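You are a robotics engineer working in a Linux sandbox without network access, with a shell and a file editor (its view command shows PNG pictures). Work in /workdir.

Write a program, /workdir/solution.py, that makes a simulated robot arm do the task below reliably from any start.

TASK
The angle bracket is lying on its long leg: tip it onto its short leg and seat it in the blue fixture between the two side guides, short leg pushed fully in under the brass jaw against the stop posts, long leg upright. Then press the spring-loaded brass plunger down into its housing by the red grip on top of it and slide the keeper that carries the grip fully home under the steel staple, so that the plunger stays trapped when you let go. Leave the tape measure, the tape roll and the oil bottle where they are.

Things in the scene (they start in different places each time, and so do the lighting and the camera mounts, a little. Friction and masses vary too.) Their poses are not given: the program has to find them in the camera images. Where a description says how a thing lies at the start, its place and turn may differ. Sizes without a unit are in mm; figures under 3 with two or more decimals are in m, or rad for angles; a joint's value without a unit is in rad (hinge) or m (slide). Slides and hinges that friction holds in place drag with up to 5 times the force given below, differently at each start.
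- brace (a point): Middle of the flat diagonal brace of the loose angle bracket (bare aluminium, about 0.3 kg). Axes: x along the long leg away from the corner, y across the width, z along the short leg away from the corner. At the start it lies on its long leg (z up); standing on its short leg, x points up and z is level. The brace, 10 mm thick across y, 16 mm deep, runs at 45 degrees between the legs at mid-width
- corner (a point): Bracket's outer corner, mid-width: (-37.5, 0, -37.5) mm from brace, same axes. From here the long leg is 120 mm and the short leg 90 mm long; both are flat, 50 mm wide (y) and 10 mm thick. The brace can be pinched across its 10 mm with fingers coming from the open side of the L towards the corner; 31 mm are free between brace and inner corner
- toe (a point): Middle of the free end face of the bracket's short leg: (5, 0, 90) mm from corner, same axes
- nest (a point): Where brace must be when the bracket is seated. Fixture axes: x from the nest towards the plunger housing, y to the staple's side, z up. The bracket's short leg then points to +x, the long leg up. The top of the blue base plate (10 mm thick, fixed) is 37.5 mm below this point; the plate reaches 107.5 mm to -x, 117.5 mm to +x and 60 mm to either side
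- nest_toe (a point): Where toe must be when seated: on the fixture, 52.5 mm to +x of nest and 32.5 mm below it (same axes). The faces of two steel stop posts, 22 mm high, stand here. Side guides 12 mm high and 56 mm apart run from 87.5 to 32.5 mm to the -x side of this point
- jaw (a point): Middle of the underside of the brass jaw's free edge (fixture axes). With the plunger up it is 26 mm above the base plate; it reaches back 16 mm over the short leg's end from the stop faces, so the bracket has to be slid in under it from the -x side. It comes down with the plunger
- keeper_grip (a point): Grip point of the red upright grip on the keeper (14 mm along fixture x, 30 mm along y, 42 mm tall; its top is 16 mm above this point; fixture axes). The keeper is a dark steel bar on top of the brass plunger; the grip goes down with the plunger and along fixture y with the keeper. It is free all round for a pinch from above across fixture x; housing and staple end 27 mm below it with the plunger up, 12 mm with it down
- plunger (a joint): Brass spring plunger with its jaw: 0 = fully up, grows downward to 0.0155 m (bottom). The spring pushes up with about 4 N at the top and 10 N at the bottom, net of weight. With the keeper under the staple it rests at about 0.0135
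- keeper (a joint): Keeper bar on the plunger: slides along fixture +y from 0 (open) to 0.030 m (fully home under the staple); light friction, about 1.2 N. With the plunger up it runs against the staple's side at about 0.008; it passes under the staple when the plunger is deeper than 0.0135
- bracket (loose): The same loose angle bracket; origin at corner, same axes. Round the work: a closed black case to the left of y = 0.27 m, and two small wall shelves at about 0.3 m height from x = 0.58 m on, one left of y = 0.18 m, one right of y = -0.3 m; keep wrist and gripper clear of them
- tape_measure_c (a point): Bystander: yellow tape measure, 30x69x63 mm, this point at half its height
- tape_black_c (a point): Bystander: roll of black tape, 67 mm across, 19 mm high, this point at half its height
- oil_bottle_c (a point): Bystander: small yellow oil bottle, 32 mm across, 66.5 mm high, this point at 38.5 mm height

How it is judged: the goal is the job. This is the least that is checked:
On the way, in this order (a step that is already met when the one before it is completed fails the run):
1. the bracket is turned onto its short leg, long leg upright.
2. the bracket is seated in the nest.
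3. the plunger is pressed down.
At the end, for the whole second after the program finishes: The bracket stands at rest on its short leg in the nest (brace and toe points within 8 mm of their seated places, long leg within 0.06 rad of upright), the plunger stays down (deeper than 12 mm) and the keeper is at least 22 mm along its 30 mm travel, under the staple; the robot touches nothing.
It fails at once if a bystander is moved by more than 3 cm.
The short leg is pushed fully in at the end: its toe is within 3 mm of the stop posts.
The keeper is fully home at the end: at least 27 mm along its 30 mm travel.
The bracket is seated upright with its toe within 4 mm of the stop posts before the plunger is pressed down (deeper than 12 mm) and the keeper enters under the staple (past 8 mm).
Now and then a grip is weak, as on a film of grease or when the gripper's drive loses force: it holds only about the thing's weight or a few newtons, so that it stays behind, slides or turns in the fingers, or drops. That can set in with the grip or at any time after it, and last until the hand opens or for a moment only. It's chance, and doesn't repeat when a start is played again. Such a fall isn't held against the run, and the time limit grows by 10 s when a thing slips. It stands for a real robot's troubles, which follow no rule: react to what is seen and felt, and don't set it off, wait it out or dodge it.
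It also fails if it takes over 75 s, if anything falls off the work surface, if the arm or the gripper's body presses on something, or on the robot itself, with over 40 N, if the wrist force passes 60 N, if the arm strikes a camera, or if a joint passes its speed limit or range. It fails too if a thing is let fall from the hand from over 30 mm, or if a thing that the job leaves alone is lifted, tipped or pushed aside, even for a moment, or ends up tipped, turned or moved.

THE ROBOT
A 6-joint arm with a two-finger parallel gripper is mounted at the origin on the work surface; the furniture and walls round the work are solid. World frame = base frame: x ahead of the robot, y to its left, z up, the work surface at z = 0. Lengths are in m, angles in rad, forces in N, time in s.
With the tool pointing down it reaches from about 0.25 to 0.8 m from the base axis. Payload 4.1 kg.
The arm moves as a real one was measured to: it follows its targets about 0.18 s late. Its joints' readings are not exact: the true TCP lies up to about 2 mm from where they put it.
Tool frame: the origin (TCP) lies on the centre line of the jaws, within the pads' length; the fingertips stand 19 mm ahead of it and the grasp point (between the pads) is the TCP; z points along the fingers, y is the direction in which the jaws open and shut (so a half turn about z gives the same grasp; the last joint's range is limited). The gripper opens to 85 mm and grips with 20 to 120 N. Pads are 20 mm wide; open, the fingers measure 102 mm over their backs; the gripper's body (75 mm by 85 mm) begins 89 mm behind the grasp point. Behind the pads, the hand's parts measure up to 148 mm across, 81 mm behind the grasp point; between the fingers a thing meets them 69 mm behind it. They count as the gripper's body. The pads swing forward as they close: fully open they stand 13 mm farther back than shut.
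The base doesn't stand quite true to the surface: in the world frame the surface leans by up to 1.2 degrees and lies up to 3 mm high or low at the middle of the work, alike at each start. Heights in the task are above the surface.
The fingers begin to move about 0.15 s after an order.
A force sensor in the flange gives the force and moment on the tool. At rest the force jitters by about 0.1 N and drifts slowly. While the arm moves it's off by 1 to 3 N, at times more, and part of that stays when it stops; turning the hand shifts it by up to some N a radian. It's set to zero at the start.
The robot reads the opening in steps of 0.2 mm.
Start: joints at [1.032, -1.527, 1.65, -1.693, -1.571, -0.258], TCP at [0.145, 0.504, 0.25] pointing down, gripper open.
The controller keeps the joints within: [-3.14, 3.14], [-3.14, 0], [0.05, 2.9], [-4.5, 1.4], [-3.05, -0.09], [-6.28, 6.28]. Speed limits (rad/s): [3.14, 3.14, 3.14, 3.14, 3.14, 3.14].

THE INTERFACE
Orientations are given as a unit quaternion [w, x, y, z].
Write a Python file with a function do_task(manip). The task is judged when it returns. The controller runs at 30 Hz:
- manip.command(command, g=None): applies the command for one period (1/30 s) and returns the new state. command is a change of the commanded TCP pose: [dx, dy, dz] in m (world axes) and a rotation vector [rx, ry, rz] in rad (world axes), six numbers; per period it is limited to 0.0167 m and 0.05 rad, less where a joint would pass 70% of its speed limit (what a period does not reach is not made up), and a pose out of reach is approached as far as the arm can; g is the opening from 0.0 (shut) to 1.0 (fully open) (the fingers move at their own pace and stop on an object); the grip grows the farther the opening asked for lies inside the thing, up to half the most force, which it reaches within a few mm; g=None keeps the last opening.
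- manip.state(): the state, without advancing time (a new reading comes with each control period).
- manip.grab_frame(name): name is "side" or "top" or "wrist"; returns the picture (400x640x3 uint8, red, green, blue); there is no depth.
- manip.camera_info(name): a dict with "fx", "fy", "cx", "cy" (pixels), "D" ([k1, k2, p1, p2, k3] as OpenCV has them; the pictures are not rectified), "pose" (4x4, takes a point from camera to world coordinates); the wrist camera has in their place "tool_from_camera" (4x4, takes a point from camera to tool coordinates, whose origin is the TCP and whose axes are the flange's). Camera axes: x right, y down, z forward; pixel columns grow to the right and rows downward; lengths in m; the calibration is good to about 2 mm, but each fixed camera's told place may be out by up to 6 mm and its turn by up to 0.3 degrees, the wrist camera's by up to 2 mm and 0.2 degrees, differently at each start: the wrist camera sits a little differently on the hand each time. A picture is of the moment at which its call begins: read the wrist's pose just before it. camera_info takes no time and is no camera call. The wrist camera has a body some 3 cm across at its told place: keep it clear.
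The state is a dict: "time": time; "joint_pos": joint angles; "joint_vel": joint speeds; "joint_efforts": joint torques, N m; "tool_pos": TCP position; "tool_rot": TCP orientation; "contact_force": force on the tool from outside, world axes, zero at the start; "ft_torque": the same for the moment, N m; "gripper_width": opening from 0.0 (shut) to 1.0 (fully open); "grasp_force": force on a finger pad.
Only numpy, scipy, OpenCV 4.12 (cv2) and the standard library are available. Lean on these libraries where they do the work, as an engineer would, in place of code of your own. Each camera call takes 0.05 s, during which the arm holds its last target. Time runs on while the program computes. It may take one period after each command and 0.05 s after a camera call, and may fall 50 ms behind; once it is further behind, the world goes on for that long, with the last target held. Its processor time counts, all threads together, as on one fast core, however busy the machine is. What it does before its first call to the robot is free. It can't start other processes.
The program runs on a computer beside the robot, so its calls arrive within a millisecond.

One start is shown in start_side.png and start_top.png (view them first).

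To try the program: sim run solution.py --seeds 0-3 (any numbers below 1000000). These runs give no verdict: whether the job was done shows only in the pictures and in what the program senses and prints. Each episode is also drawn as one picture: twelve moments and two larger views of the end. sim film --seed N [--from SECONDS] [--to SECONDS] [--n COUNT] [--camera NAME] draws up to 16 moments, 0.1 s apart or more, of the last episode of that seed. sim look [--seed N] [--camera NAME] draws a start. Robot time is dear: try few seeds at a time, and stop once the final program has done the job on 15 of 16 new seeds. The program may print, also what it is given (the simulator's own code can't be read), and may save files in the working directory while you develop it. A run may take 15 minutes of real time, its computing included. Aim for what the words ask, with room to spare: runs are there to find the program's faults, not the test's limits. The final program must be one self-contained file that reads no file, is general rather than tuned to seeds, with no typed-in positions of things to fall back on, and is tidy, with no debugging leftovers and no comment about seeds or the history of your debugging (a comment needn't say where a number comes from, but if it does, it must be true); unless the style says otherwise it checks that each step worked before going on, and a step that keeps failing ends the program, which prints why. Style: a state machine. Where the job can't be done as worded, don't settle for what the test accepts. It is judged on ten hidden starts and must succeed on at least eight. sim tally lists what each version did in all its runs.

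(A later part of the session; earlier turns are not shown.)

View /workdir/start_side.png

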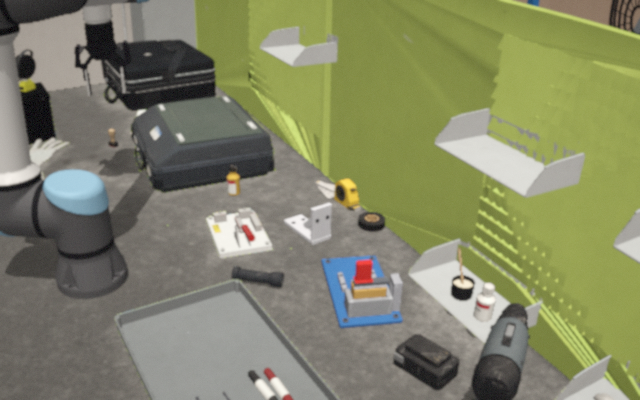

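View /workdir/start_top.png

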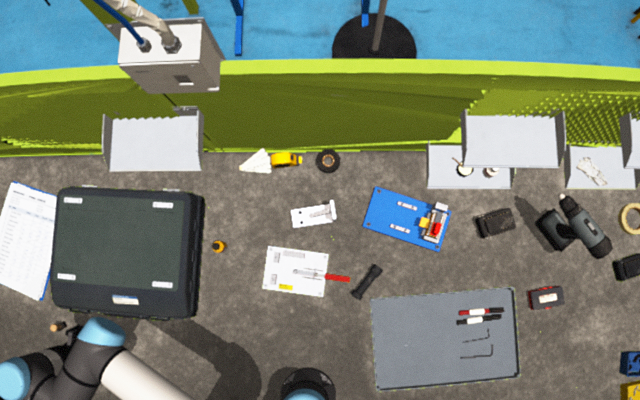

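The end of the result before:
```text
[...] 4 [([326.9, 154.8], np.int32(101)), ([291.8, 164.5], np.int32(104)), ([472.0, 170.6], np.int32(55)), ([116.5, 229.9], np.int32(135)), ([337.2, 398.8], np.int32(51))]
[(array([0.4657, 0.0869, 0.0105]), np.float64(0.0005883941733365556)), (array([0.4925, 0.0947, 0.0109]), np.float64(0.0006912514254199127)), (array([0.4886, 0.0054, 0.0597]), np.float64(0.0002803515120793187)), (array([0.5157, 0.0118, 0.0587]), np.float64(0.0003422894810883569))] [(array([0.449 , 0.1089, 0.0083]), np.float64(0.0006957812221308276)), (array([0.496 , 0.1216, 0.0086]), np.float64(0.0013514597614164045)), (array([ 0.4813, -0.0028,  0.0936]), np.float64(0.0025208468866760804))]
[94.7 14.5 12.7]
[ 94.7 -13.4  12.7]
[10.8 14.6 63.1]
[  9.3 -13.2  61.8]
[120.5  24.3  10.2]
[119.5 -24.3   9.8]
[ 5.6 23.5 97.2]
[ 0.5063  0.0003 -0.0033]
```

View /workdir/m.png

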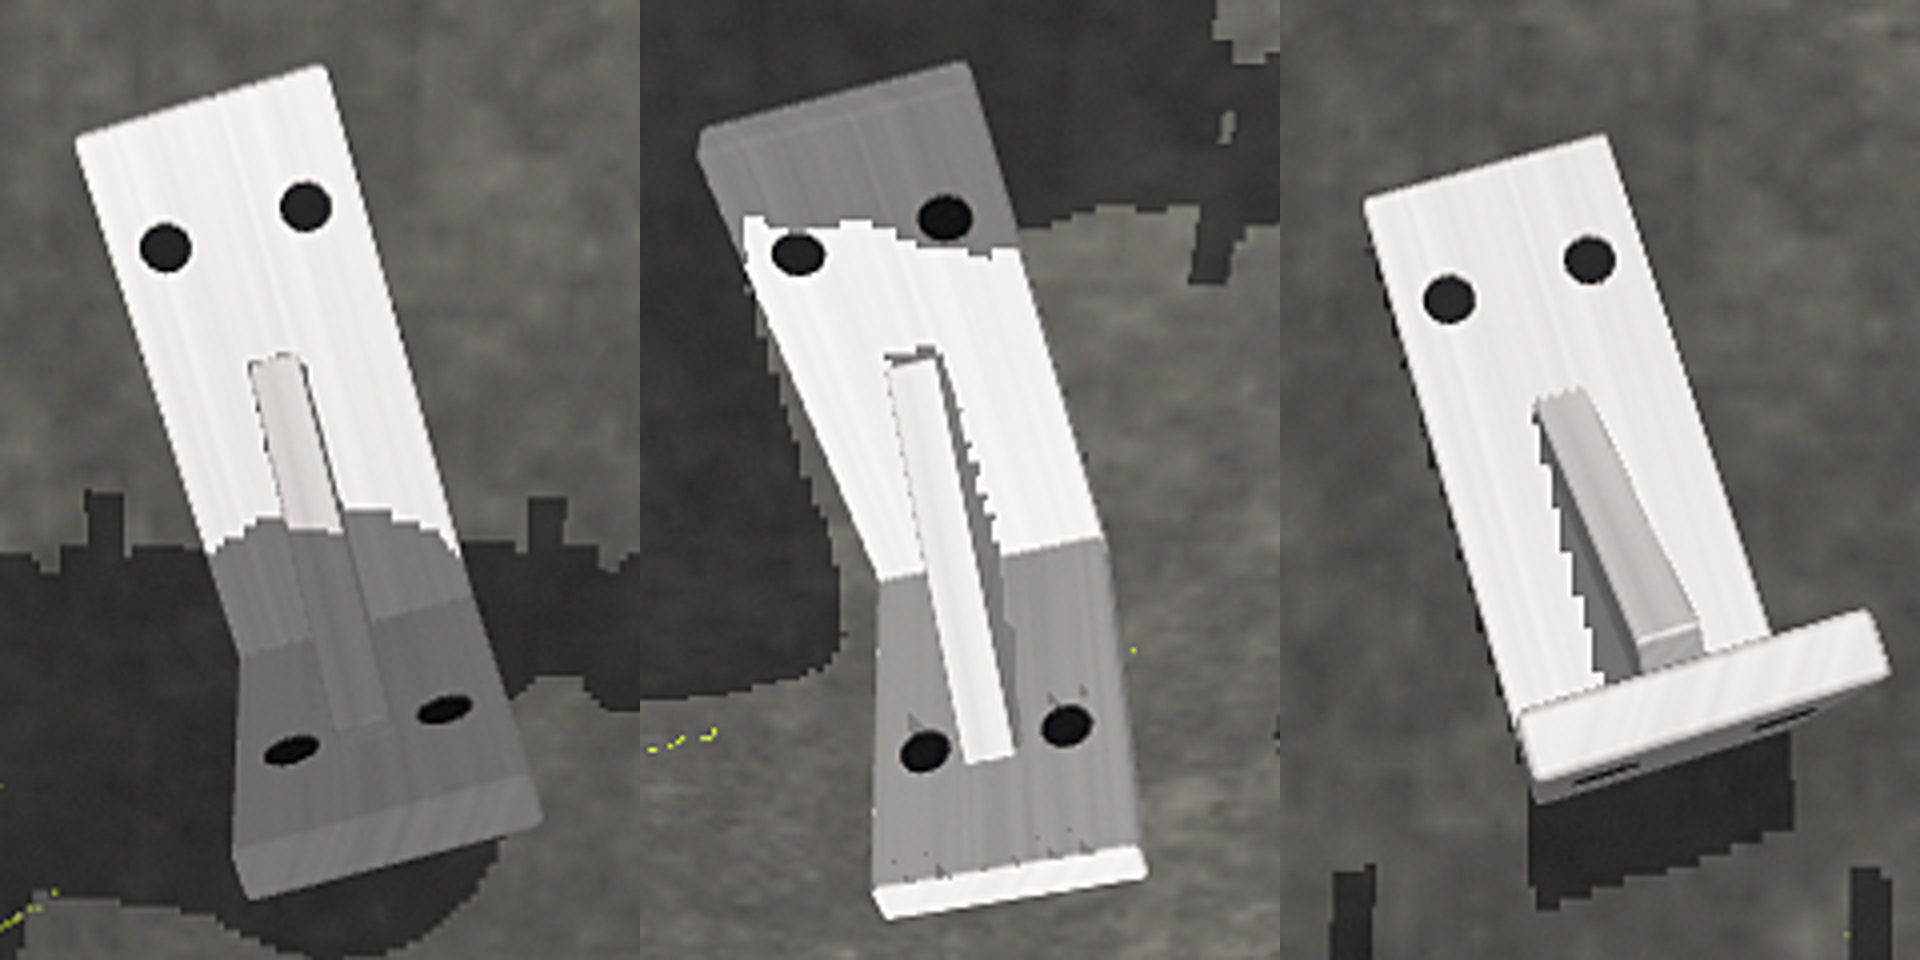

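```bash
cd /workdir; cat > dev/p2.py <<'E'
import pickle
def do_task(m):
    V=[]
    for n in ("top","side"):
        c=dict(m.camera_info(n)); c["im"]=m.grab_frame(n); V.append(c)
    pickle.dump(V,open("/workdir/data/start_%08d.pkl"%(abs(hash(V[0]["pose"].tobytes()))%10**8),"wb"))
E
sim run dev/p2.py --seeds 0-23 | tail -3; ls data | wc -l; python3 -c "
import pickle,cv2,numpy as np
V=pickle.load(open('data/p1.pkl','rb'))
cv2.imwrite('m.png',np.vstack([cv2.resize(v['im'][...,::-1],None,fx=2.5,fy=2.5,interpolation=cv2.INTER_CUBIC) for v in V[:2]]))"
```

View /workdir/m.png

```text
seed 23: ran (1.4 s)
  peaks (forces smoothed over 0.04 s; joint_speed as a share of its limit): {'wrist_N': 0.02, 'joint_speed': 0.0}
24 run
28
```

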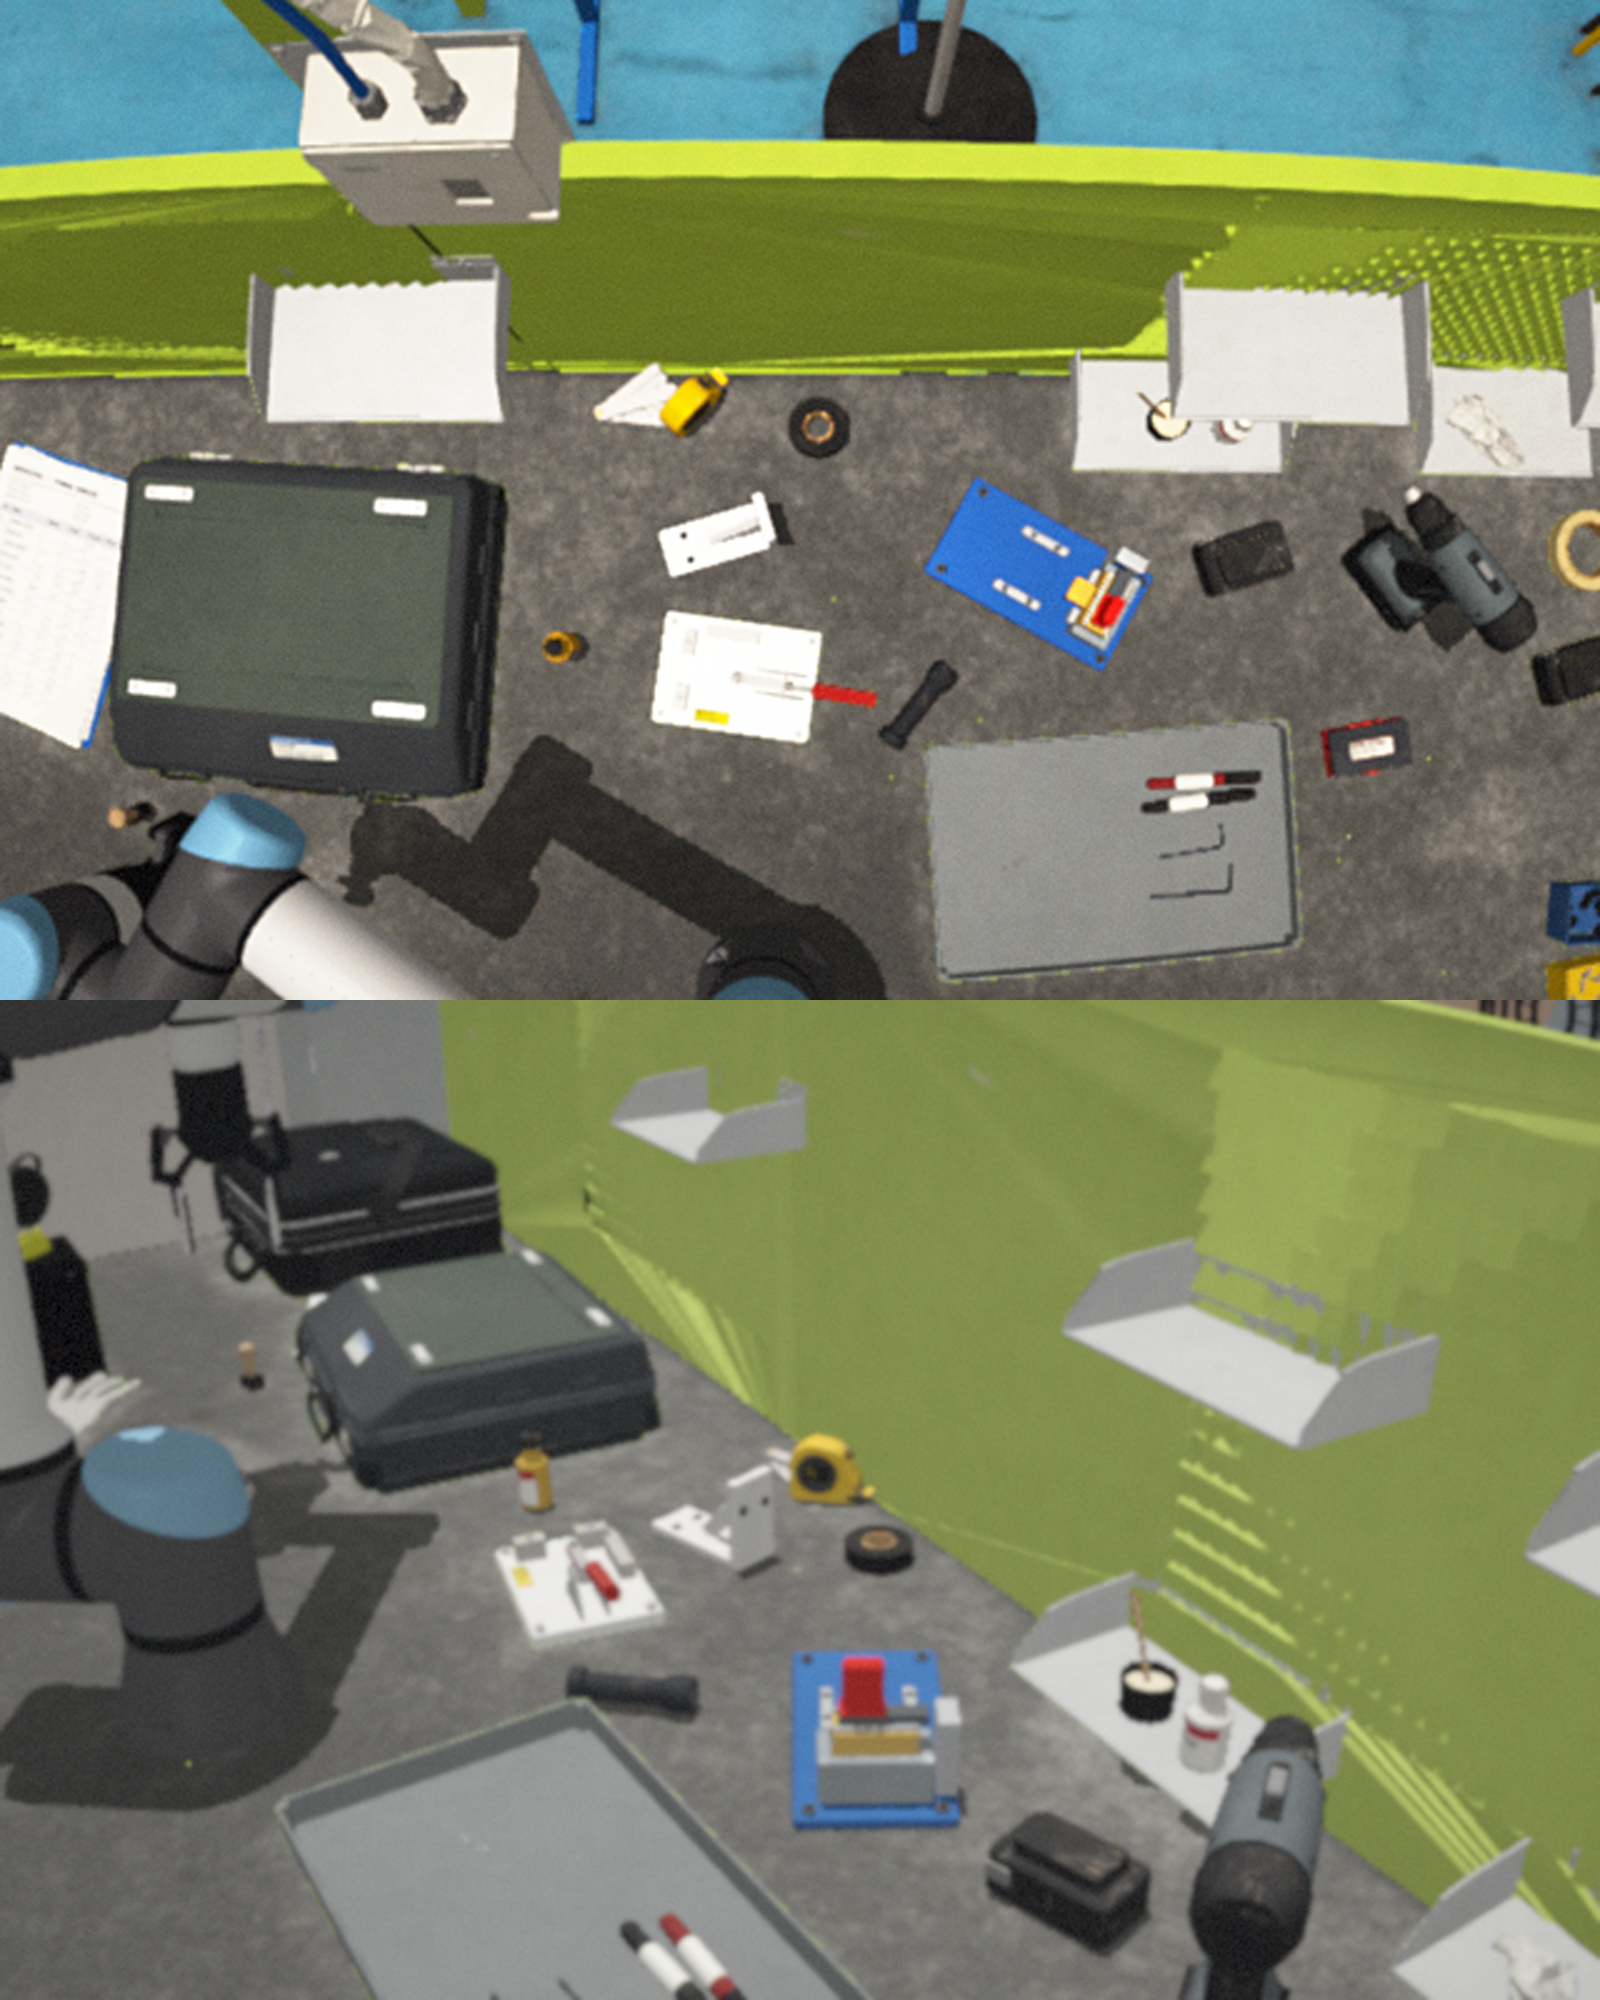

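```bash
cd /workdir; sed -n '1,/^F=dict/p' dev/tri.py | head -n -1 > dev/tri2.py; cat >> dev/tri2.py <<'E'
for n,a,b in [("Lshelf near",(503,420),(697,1161)),("Lshelf far",(268,420),(612,1118)),("Lshelf top back",(502,265),(805,1090)),("Rshelf",(1170,416),(1063,1331)),("Rshelf2",(1409,424),(1300,1447)),("low",(1074,470),(1012,1666)),("case label",(400,507),(598,1317)),("clamp",(872,698),(612,1595))]:
    print(n,tri({0:((a[0]+.5)/2.5-.5,(a[1]+.5)/2.5-.5),1:((b[0]+.5)/2.5-.5,(b[1]-1000+.5)/2.5-.5)},False))
def fk(q):
    d=[.1625,0,0,.1333,.0997,.0996];a=[0,-.425,-.3922,0,0,0];al=[np.pi/2,0,0,np.pi/2,-np.pi/2,0];T=np.diag([-1,-1,1,1.]);out=[]
    for i in range(6):
        c,s,ca,sa=np.cos(q[i]),np.sin(q[i]),np.cos(al[i]),np.sin(al[i])
        T=T@np.array([[c,-s*ca,s*sa,a[i]*c],[s,c*ca,-c*sa,a[i]*s],[0,sa,ca,d[i]],[0,0,0,1]]);out.append(T)
    return out
print(fk([1.0319, -1.5271,  1.6496, -1.6932, -1.5708, -0.2581])[-1])
E
python3 dev/tri2.py
cat > dev/a_vision.py <<'E'
"""Tip the angle bracket, seat it in the fixture, and lock the plunger with the keeper.

The job is a state machine (class Job). Things are found roughly in the top camera and
measured by fitting box models to wrist pictures; contacts are made under force guard.
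Poses are 4x4 matrices in the world frame; lengths are in m.
"""
import itertools

import cv2
import numpy as np
from scipy.optimize import least_squares
from scipy.spatial.transform import Rotation

MM = 1e-3
UP = np.array([0.0, 0.0, 1.0])


# ------------------------------------------------------------------ geometry

def make_pose(pos=(0.0, 0.0, 0.0), rot=np.eye(3)):
    pose = np.eye(4)
    pose[:3, :3] = rot
    pose[:3, 3] = pos
    return pose


def turn(axis, degrees):
    return make_pose(rot=Rotation.from_euler(axis, degrees, degrees=True).as_matrix())


def shift(x=0.0, y=0.0, z=0.0):
    return make_pose((x, y, z))


def transform(pose, points):
    return np.asarray(points) @ pose[:3, :3].T + pose[:3, 3]


def inverse(pose):
    return make_pose(-pose[:3, :3].T @ pose[:3, 3], pose[:3, :3].T)


def difference(start, end):
    """Translation and rotation vector, in world axes, that take start to end."""
    rotvec = Rotation.from_matrix(end[:3, :3] @ start[:3, :3].T).as_rotvec()
    return np.r_[end[:3, 3] - start[:3, 3], rotvec]


def displaced(pose, step):
    return make_pose(pose[:3, 3] + step[:3], Rotation.from_rotvec(step[3:]).as_matrix() @ pose[:3, :3])


def moved(pose, offset):
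    return make_pose(pose[:3, 3] + offset, pose[:3, :3])


def level_pose(pos, x_axis, normal=UP):
    """A frame with z along normal and x as near to x_axis as can be."""
    y_axis = np.cross(normal, x_axis)
    y_axis /= np.linalg.norm(y_axis)
    return make_pose(pos, np.column_stack([np.cross(y_axis, normal), y_axis, normal]))


def box(x, y, z):
    """Low and high corner of a box, from its three ranges in mm."""
    return np.array([x, y, z], float).T * MM


def box_corners(bounds):
    return np.array(list(itertools.product(*bounds.T)))


# ------------------------------------------------------------------ the things

# Bracket frame: origin at the outer corner, x along the long leg, z along the short leg.
LEGS = [box((0, 120), (-25, 25), (0, 10)), box((0, 10), (-25, 25), (0, 90))]
LEG_CORNERS = np.vstack([box_corners(leg) for leg in LEGS])
BRACE = np.array([37.5, 0.0, 37.5]) * MM
TOE = np.array([5.0, 0.0, 90.0]) * MM
HOLES = np.array([[95, -14, 10], [95, 14, 10], [10, -14, 62], [10, 14, 62]]) * MM
HOLE_NORMALS = np.array([[0, 0, 1], [0, 0, 1], [1, 0, 0], [1, 0, 0]])
HOLE_DIAMETER = 9 * MM
# The bracket on its short leg, in a level frame at its corner with x towards the toe.
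STANDING = make_pose(rot=np.array([[0.0, 0, 1], [0, -1, 0], [1, 0, 0]]))

# Fixture frame: origin on top of the base plate under the nest point, x towards the housing.
PLATE_THICKNESS = 10 * MM
PLATE = box((-107.5, 117.5), (-60, 60), (-10, 0))
GUIDES = [box((-35, 20), (28, 38), (0, 12)), box((-35, 20), (-38, -28), (0, 12))]
CLAMP_HULL = [box((50, 98), (-48, 64), (0, 68)), box((34, 55), (-15, 15), (22, 42))]
RED_GRIP = box((65, 79), (-25, 5), (64, 106))
GRIP_POINT = np.array([72.0, -10.0, 90.0]) * MM
STOP_X = 52.5 * MM
SEATED = shift(x=-37.5 * MM) @ STANDING
PLUNGER_TRAVEL = 15.5 * MM
KEEPER_TRAVEL = 30 * MM

# The hand as it hides things from the wrist camera (tool frame): one finger on each side.
FINGER_THICKNESS = 9 * MM
MAX_OPENING = 85 * MM


# ------------------------------------------------------------------ vision

class View:
    """One picture, with the camera's model and pose."""

    def __init__(self, image, info, pose, hand=None):
        self.image = image
        self.pose = pose
        self.eye = pose[:3, 3]
        self.matrix = np.array([[info["fx"], 0, info["cx"]], [0, info["fy"], info["cy"]], [0, 0, 1.0]])
        self.distortion = np.asarray(info["D"], float)
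        self.hand = hand

    def project(self, points):
        local = transform(inverse(self.pose), points).reshape(-1, 3)
        zero = np.zeros(3)
        return cv2.projectPoints(local, zero, zero, self.matrix, self.distortion)[0].reshape(-1, 2)

    def unproject(self, pixels, height):
        """Where the rays through the pixels meet the level plane at this height."""
        pixels = np.asarray(pixels, float).reshape(-1, 1, 2)
        flat = cv2.undistortPoints(pixels, self.matrix, self.distortion).reshape(-1, 2)
        rays = np.c_[flat, np.ones(len(flat))] @ self.pose[:3, :3].T
        return self.eye + rays * (height - self.eye[2]) / rays[:, 2:]

    def pixels_per_metre(self, point):
        return self.matrix[0, 0] / transform(inverse(self.pose), point)[2]

    def hidden(self, points, pose, boxes):
        """Which world points lie behind one of the boxes, which are given in the frame pose."""
        eye = transform(inverse(pose), self.eye)
        rays = transform(inverse(pose), points) - eye + 1e-12
        behind = np.zeros(len(points), bool)
        for bounds in boxes:
            crossings = (bounds[:, None, :] - eye) / rays
            enter, leave = crossings.min(0).max(1), crossings.max(0).min(1)
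            behind |= (enter < leave) & (enter > 0) & (enter < 0.995)
        return behind

    def in_sight(self, points, margin=4):
        pixels = self.project(points)
        size = np.array(self.image.shape[1::-1])
        seen = np.all((pixels > margin) & (pixels < size - margin), axis=1)
        if self.hand is not None:
            seen &= ~self.hidden(points, *self.hand)
        return seen

    def share(self, channel):
        """How far one colour exceeds the other two, which shadows change little (about 0 to 255)."""
        rgb = self.image.astype(np.float32)
        others = np.delete(rgb, channel, axis=2).mean(axis=2)
        return 255 * (rgb[..., channel] - others) / (rgb[..., channel] + 20)

    def metal(self):
        """The red channel, in which aluminium is brighter than both bench and blue plate."""
        return self.image[..., 0].astype(np.float32)


def hand_boxes(opening):
    """Generous boxes round the fingers and their links, in the tool frame."""
    inner = 0.5 * opening / MM - 2
    outer = inner + 4 + FINGER_THICKNESS / MM
    boxes = []
    for side in (-1, 1):
        boxes.append(box((-14, 14), sorted((side * inner, side * outer)), (-30, 21)))
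        boxes.append(box((-22, 22), sorted((side * min(inner, 8), side * 76)), (-95, -24)))
    return boxes


def outline(view, pose, boxes, blockers=(), spacing=3 * MM):
    """Visible points on the boxes' silhouettes (model frame), and outward normals in the picture."""
    eye = transform(inverse(pose), view.eye)
    points, tangents, inwards = [], [], []
    for bounds in boxes:
        facing = np.array([eye < bounds[0], eye > bounds[1]])
        for axis, i, j in itertools.product(range(3), (0, 1), (0, 1)):
            a, b = (axis + 1) % 3, (axis + 2) % 3
            if facing[i, a] == facing[j, b]:
                continue
            along = np.arange(bounds[0, axis] + spacing, bounds[1, axis] - 0.7 * spacing, spacing)
            edge = np.empty((len(along), 3))
            edge[:, axis], edge[:, a], edge[:, b] = along, bounds[i, a], bounds[j, b]
            points.append(edge)
            tangents.append(edge + np.eye(3)[axis] * MM)
            inwards.append(edge + 0.02 * (bounds.mean(0) - edge))
    points, tangents, inwards = (np.vstack(v) for v in (points, tangents, inwards))
    world = transform(pose, points)
    pixels = view.project(world)
    normals = (view.project(transform(pose, tangents)) - pixels) @ [[0, 1], [-1, 0]]
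    normals /= np.linalg.norm(normals, axis=1, keepdims=True) + 1e-9
    normals *= -np.sign(np.sum(normals * (view.project(transform(pose, inwards)) - pixels), axis=1))[:, None]
    seen = view.in_sight(world)
    for frame, hull in blockers:
        seen &= ~view.hidden(world, frame, hull)
    return points[seen], normals[seen]


def find_edges(field, pixels, normals, reach, contrast):
    """Along each normal, the offset of the steepest drop of field, and whether it is steep enough."""
    if not len(pixels):
        return np.zeros(0), np.zeros(0, bool)
    steps = np.arange(-reach - 1, reach + 1.1, 0.5)
    grid = (pixels[:, None, :] + steps[None, :, None] * normals[:, None, :]).astype(np.float32)
    profile = cv2.remap(field, grid, None, cv2.INTER_LINEAR, borderMode=cv2.BORDER_REPLICATE)
    drop = profile[:, :-3] - profile[:, 3:]
    best = np.argmax(drop[:, 1:-1], axis=1) + 1
    before, peak, after = (drop[np.arange(len(drop)), best + k] for k in (-1, 0, 1))
    fraction = np.clip(0.5 * (after - before) / np.maximum(2 * peak - before - after, 1e-3), -1, 1)
    found = (peak > contrast) & (peak >= before) & (peak >= after)
    return steps[best] + 0.75 + 0.5 * fraction, found


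def fit_model(view, pose, parts, slack, reaches, marks=None):
    """Refine a pose so that the model's outline, and its marks, fall on what the picture shows.

    parts: (field, contrast, boxes, blockers) each; field is higher inside the boxes than round them.
    slack: how far the pose may be expected to move along and about its own axes.
    marks: (model points, pixels) to be matched as well.
    Returns the pose and the share of the visible outline that the picture confirms.
    """
    start, slack, params, support = pose, np.asarray(slack), np.zeros(6), 0.0

    def posed(values):
        return start @ displaced(np.eye(4), values * slack)

    for reach in reaches:
        pose = posed(params)
        points, normals, targets, total = [], [], [], 0
        for field, contrast, boxes, blockers in parts:
            frames = [(pose if frame is None else frame, hull) for frame, hull in blockers]
            pts, nrm = outline(view, pose, boxes, frames)
            if not len(pts):
                continue
            pixels = view.project(transform(pose, pts))
            offsets, found = find_edges(field, pixels, nrm, reach, contrast)
            points.append(pts[found])
            normals.append(nrm[found])
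            targets.append((pixels + offsets[:, None] * nrm)[found])
            total += len(pts)
        if sum(map(len, points)) < 8:
            return pose, 0.0
        points, normals, targets = (np.vstack(v) for v in (points, normals, targets))

        def residuals(values):
            trial = posed(values)
            errors = [np.sum((view.project(transform(trial, points)) - targets) * normals, axis=1), 0.5 * values]
            if marks is not None:
                errors += [(view.project(transform(trial, marks[0])) - marks[1]).ravel()] * 10
            return np.concatenate(errors)

        result = least_squares(residuals, params, loss="cauchy", f_scale=max(0.5, reach / 5), max_nfev=8)
        params = result.x
        support = np.sum(np.abs(result.fun[:len(points)]) < 1.2) / total
    return posed(params), support


def blobs(view, mask, height):
    """For each blob: centre, direction of the long side, length and width, laid on a level plane."""
    contours = cv2.findContours(mask.astype(np.uint8), cv2.RETR_EXTERNAL, cv2.CHAIN_APPROX_NONE)[0]
    for contour in contours:
        if len(contour) < 12:
            continue
        flat = view.unproject(contour, height)[:, :2].astype(np.float32)
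        corners = cv2.boxPoints(cv2.minAreaRect(flat / MM)) * MM
        short, long = sorted((corners[1] - corners[0], corners[2] - corners[1]), key=np.linalg.norm)
        length = np.linalg.norm(long)
        yield np.r_[corners.mean(0), height], np.r_[long / length, 0], length, np.linalg.norm(short)


def spot_fixture(view):
    """Rough fixture pose in the top view: a blue plate of the right size with the red grip on it."""
    reds = [blob[0] for blob in blobs(view, view.share(0) > 150, GRIP_POINT[2] + PLATE_THICKNESS)]
    best, best_miss = None, 30 * MM
    for centre, axis, length, width in blobs(view, view.share(2) > 90, PLATE_THICKNESS):
        if abs(length - 0.225) > 0.035 or abs(width - 0.12) > 0.025:
            continue
        for sign, red in itertools.product((-1, 1), reds):
            pose = level_pose(centre, sign * axis) @ shift(x=-PLATE.mean(0)[0])
            miss = np.linalg.norm(transform(pose, GRIP_POINT) - red)
            if miss < best_miss:
                best, best_miss = pose, miss
    return best


def spot_bracket(view):
    """Places in the top view with a bright grey thing of the bracket's size, the likeliest first."""
    grey = cv2.GaussianBlur(view.image, (3, 3), 0).min(axis=2)
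    places = []
    for level in (190, 160, 130):
        for centre, _, length, width in blobs(view, grey > level, 20 * MM):
            misfit = np.hypot(length - 0.125, width - 0.056)
            reachable = 0.3 < np.linalg.norm(centre) < 0.7 and centre[0] > 0.25
            if misfit < 0.035 and reachable:
                places.append((misfit, centre))
    distinct = []
    for _, centre in sorted(places, key=lambda place: place[0]):
        if all(np.linalg.norm(centre - other) > 0.05 for other in distinct):
            distinct.append(centre)
    return distinct


def measure_fixture(view, guess, slack, reaches, bracket=None):
    """Fit the base plate's and the guides' outlines. Returns the pose and its support."""
    blue = view.share(2)
    blockers = [(None, CLAMP_HULL + [RED_GRIP + [[-4 * MM], [4 * MM]]])]
    if bracket is not None:
        blockers.append((bracket, [leg + [[-3 * MM], [3 * MM]] for leg in LEGS]))
    parts = [(blue, 35, [PLATE], blockers), (-blue, 35, GUIDES, blockers)]
    return fit_model(view, guess, parts, slack, reaches)


def measure_grip(view, fixture, guess):
    """How far the red grip stands from its open, raised place (fixture axes), and the fit's support."""
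    slack = [2 * MM, 20 * MM, 10 * MM, 1e-4, 1e-4, 1e-4]
    parts = [(view.share(0), 40, [RED_GRIP], [])]
    pose, support = fit_model(view, fixture @ shift(*guess), parts, slack, (14, 8, 4, 2))
    return (inverse(fixture) @ pose)[:3, 3], support


def find_holes(view):
    """Pixel centres of small, round, nearly black spots on a brighter grey ground."""
    grey = view.image.max(axis=2)
    ground = cv2.morphologyEx(grey, cv2.MORPH_CLOSE, np.ones((25, 25), np.uint8))
    dim_ground = cv2.morphologyEx(view.image.min(axis=2), cv2.MORPH_CLOSE, np.ones((25, 25), np.uint8))
    dark = (grey < 0.45 * ground) & (grey < 75) & (dim_ground > 55)
    centres = []
    for contour in cv2.findContours(dark.astype(np.uint8), cv2.RETR_LIST, cv2.CHAIN_APPROX_NONE)[0]:
        area = cv2.contourArea(contour)
        if len(contour) < 8 or not 15 < area < 420:
            continue
        centre, axes, _ = cv2.fitEllipse(contour)
        if abs(area / (np.pi / 4 * axes[0] * axes[1] + 1e-9) - 1) < 0.12 and min(axes) > 0.25 * max(axes):
            centres.append(centre)
    return np.array(centres).reshape(-1, 2)


def match_holes(view, pose, spots, reach):
    """The bracket's holes that have a spot within reach pixels, and those spots."""
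    world = transform(pose, HOLES)
    facing = np.sum((HOLE_NORMALS @ pose[:3, :3].T) * (view.eye - world), axis=1) > 0
    if not len(spots):
        return HOLES[:0], spots
    distances = np.linalg.norm(view.project(world)[:, None] - spots[None], axis=2)
    matched = facing & (distances.min(axis=1) < reach)
    return HOLES[matched], spots[distances.argmin(axis=1)[matched]]


def bracket_parts(view, blockers=()):
    """The legs' outlines for fit_model; each leg hides the other, as their joint is no outline."""
    metal = view.metal()
    grown = [leg + [[-1 * MM], [1 * MM]] for leg in LEGS]
    return [(metal, 14, [LEGS[k]], [(None, [grown[1 - k]]), *blockers]) for k in (0, 1)]


def resting_guesses(view, spots, ground):
    """Poses of a bracket resting on either leg at height ground, one for each way to read a pair of spots."""
    for rest, pair in itertools.product((np.eye(4), STANDING), (HOLES[:2], HOLES[2:])):
        model = transform(rest, pair)
        flat = view.unproject(spots, ground + model[0, 2])
        span = model[1] - model[0]
        for first, second in itertools.permutations(flat, 2):
            if abs(np.linalg.norm(second - first) - np.linalg.norm(span)) < 3.5 * MM:
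                yield (level_pose((first + second) / 2, second - first)
                       @ inverse(level_pose(model.mean(0), span)) @ rest)


def measure_bracket(view, ground, blockers=()):
    """Find the bracket resting on a leg at about this height. Returns its pose, or None."""
    spots = find_holes(view)
    if len(spots) < 2:
        return None
    parts = bracket_parts(view, blockers)
    ranked = []
    for guess in resting_guesses(view, spots, ground):
        holes, pixels = match_holes(view, guess, spots, 14)
        points, normals = outline(view, guess, LEGS)
        if len(holes) >= 2 and len(points) > 20:
            found = find_edges(parts[0][0], view.project(transform(guess, points)), normals, 4, 25)[1]
            ranked.append((found.mean() + 0.15 * len(holes), guess, (holes, pixels)))
    best, best_score = None, 0.85
    slack = [10 * MM] * 3 + [0.05] * 3
    for _, guess, marks in sorted(ranked, key=lambda entry: -entry[0])[:4]:
        pose, support = fit_model(view, guess, parts, slack, (7, 3, 2), marks)
        count = len(match_holes(view, pose, spots, 2.0)[0])
        if count >= 2 and support + 0.15 * count > best_score:
            best, best_score = pose, support + 0.15 * count
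        if best_score > 1.25:
            break
    return best
E
cat > dev/t1.py <<'E'
import sys,pickle,glob,time; sys.path.insert(0,'dev')
from a_vision import *
np.set_printoptions(precision=4,suppress=True,linewidth=200)
def desc(T): return (T[:3,3]*1e3).round(1),Rotation.from_matrix(T[:3,:3]).as_euler('xyz',degrees=True).round(2)
for f in glob.glob('data/start_*'):
    c=pickle.load(open(f,'rb'))[0]; v=View(c['im'],c,c['pose']); F=spot_fixture(v); print(desc(F) if F is not None else None,spot_bracket(v))
V=pickle.load(open('data/p1.pkl','rb'))
F0=spot_fixture(View(V[0]['im'],V[0],V[0]['pose'])); print(desc(F0))
for i,c in enumerate(V[2:]):
    v=View(c['im'],c,c['pose'],(c['pose']@inverse(c['tool_from_camera']),hand_boxes(.085))); t=time.process_time()
    if i<3:
        B=measure_bracket(v,0); print(desc(B),len(find_holes(v)),time.process_time()-t)
    else:
        F,s=measure_fixture(v,F0,[.01]*3+[.02,.02,.05],(20,10,4,2)); print(desc(F),s,time.process_time()-t,measure_grip(v,F,(0,0,0)))
E
python3 dev/t1.py
```

```text
Lshelf near (array([0.5653, 0.2166, 0.3281]), np.float64(0.0017454783671461836))
Lshelf far (array([0.5641, 0.4266, 0.3367]), np.float64(0.0032017239201306514))
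Lshelf top back (array([0.684 , 0.2075, 0.3875]), np.float64(0.0022117718950737508))
Rshelf (array([ 0.5694, -0.3544,  0.3224]), np.float64(0.003225881509990292))
Rshelf2 (array([ 0.5671, -0.5749,  0.3199]), np.float64(0.0011873270527448224))
low (array([ 0.5629, -0.3259,  0.0393]), np.float64(0.0024011414550922823))
case label (array([0.5111, 0.3734, 0.1298]), np.float64(0.003030669032942525))
clamp (array([ 0.3208, -0.1074,  0.0661]), np.float64(0.0026807858239912843))
[[ 0.9608 -0.2771 -0.      0.146 ]
 [-0.2771 -0.9608 -0.0001  0.504 ]
 [-0.      0.0001 -1.      0.4396]
 [ 0.      0.      0.      1.    ]]
(array([ 462.3, -237.6,   10. ]), array([  0.  ,   0.  , -99.91])) [array([ 0.5243, -0.0206,  0.02  ], dtype=float32), array([ 0.4619, -0.3238,  0.02  ], dtype=float32)]
(array([ 471. , -266.6,   10. ]), array([   0.  ,    0.  , -102.81])) [array([ 0.4804, -0.0344,  0.02  ], dtype=float32), array([0.6311, 0.1524, 0.02  ], dtype=float32)]
(array([ 422.7, -288.7,   10. ]), array([   0.  ,    0.  , -106.44])) [array([ 0.466 , -0.0307,  0.02  ], dtype=float32)]
(array([ 447.9, -296.3,   10. ]), array([   0.  ,    0.  , -124.23])) [array([ 0.5403, -0.0076,  0.02  ], dtype=float32)]
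(array([ 480.3, -294. ,   10. ]), array([   0.  ,    0.  , -114.72])) [array([ 0.4549, -0.0231,  0.02  ], dtype=float32)]
(array([ 430.1, -269.3,   10. ]), array([   0.  ,    0.  , -122.65])) [array([ 0.5364, -0.0391,  0.02  ], dtype=float32)]
(array([ 460.6, -287.4,   10. ]), array([  0.  ,   0.  , -97.78])) [array([ 0.4707, -0.014 ,  0.02  ], dtype=float32)]
(array([ 457.7, -279.6,   10. ]), array([   0.  ,    0.  , -100.82])) [array([0.4929, 0.0076, 0.02  ], dtype=float32), array([ 0.4575, -0.3628,  0.02  ], dtype=float32), array([0.619 , 0.0233, 0.02  ], dtype=float32), array([0.6271, 0.1429, 0.02  ], dtype=float32)]
(array([ 488.9, -306.5,   10. ]), array([   0.  ,    0.  , -112.95])) [array([0.5411, 0.0261, 0.02  ], dtype=float32), array([0.4413, 0.2694, 0.02  ], dtype=float32)]
(array([ 475.6, -308.3,   10. ]), array([   0.  ,    0.  , -109.28])) [array([0.4617, 0.036 , 0.02  ], dtype=float32)]
(array([ 488.9, -281.5,   10. ]), array([   0.  ,    0.  , -107.94])) [array([ 0.4592, -0.0765,  0.02  ], dtype=float32), array([0.631 , 0.1414, 0.02  ], dtype=float32)]
(array([ 461.7, -256. ,   10. ]), array([   0.  ,    0.  , -119.71])) [array([0.4931, 0.0259, 0.02  ], dtype=float32), array([0.6404, 0.1532, 0.02  ], dtype=float32)]
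(array([ 457.7, -287.5,   10. ]), array([   0.  ,    0.  , -119.34])) [array([0.496 , 0.0579, 0.02  ], dtype=float32)]
(array([ 454.4, -228.3,   10. ]), array([  0.  ,   0.  , -96.16])) [array([0.5459, 0.0578, 0.02  ], dtype=float32)]
(array([ 466.8, -299.8,   10. ]), array([   0.  ,    0.  , -117.33])) [array([ 0.4848, -0.0292,  0.02  ], dtype=float32), array([0.6228, 0.0252, 0.02  ], dtype=float32), array([0.6297, 0.1475, 0.02  ], dtype=float32)]
(array([ 469.7, -229.3,   10. ]), array([  0.  ,   0.  , -96.04])) [array([0.4866, 0.0035, 0.02  ], dtype=float32), array([0.6203, 0.0236, 0.02  ], dtype=float32), array([ 0.4759, -0.3167,  0.02  ], dtype=float32), array([0.6324, 0.1491, 0.02  ], dtype=float32)]
(array([ 477.5, -264.5,   10. ]), array([   0.  ,    0.  , -110.67])) [array([ 0.4676, -0.0092,  0.02  ], dtype=float32)]
(array([ 478.3, -279.4,   10. ]), array([   0.  ,    0.  , -113.48])) [array([ 0.516 , -0.0345,  0.02  ], dtype=float32), array([0.6187, 0.024 , 0.02  ], dtype=float32), array([0.6299, 0.1629, 0.02  ], dtype=float32)]
(array([ 421.2, -310.1,   10. ]), array([   0.  ,    0.  , -100.74])) [array([0.4816, 0.0308, 0.02  ], dtype=float32)]
(array([ 469.9, -266.8,   10. ]), array([   0.  ,    0.  , -114.85])) [array([ 0.4956, -0.0506,  0.02  ], dtype=float32), array([ 0.468, -0.343,  0.02 ], dtype=float32)]
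(array([ 459.2, -299.3,   10. ]), array([   0.  ,    0.  , -104.24])) [array([0.4734, 0.0441, 0.02  ], dtype=float32)]
(array([ 475.8, -277.5,   10. ]), array([   0.  ,    0.  , -104.48])) [array([ 0.4608, -0.0262,  0.02  ], dtype=float32), array([0.4358, 0.2724, 0.02  ], dtype=float32), array([0.6071, 0.026 , 0.02  ], dtype=float32)]
(array([ 452.3, -196.8,   10. ]), array([   0.  ,    0.  , -117.67])) [array([0.5564, 0.0547, 0.02  ], dtype=float32), array([ 0.4272, -0.2776,  0.02  ], dtype=float32)]
(array([ 469.9, -229.9,   10. ]), array([   0.  ,    0.  , -105.94])) [array([0.504 , 0.0439, 0.02  ], dtype=float32)]
(array([ 457.7, -287.5,   10. ]), array([   0.  ,    0.  , -119.34]))
(array([505.6,  -0.7,  -3.2]), array([ -0.54,  -0.39, 106.37])) 5 0.10904346300000034
(array([504.6,  -2.7,  -5.5]), array([ -0.26,  -1.23, 106.06])) 5 0.10513638699999994
(array([506.5,   0.9,  -5. ]), array([ -0.62,  -1.7 , 106.45])) 2 0.0948513179999999
(array([ 455.1, -289.4,    3.5]), array([  -0.45,    0.85, -119.92])) 0.9314516129032258 0.056219252 (array([ 0.0005, -0.0018,  0.0061]), np.float64(1.0))
(array([ 455.6, -290.6,    1.9]), array([  -0.28,    1.05, -119.82])) 0.8760330578512396 0.0628783679999998 (array([0., 0., 0.]), 0.0)
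(array([ 455.8, -288.9,    4. ]), array([  -0.28,    0.49, -119.78])) 0.9567099567099567 0.05785524800000008 (array([0.0096, 0.006 , 0.015 ]), np.float64(0.56))
(array([ 458.4, -291.1,    3.4]), array([  -1.04,    1.4 , -119.81])) 0.8313253012048193 0.05801482200000008 (array([ 0.0118, -0.0178,  0.0276]), np.float64(0.5897435897435898))
(array([ 456.6, -289.7,    3.4]), array([   0.3 ,    0.53, -119.83])) 1.0 0.05760554600000001 (array([-0.001 , -0.0008,  0.0374]), np.float64(0.7))
```

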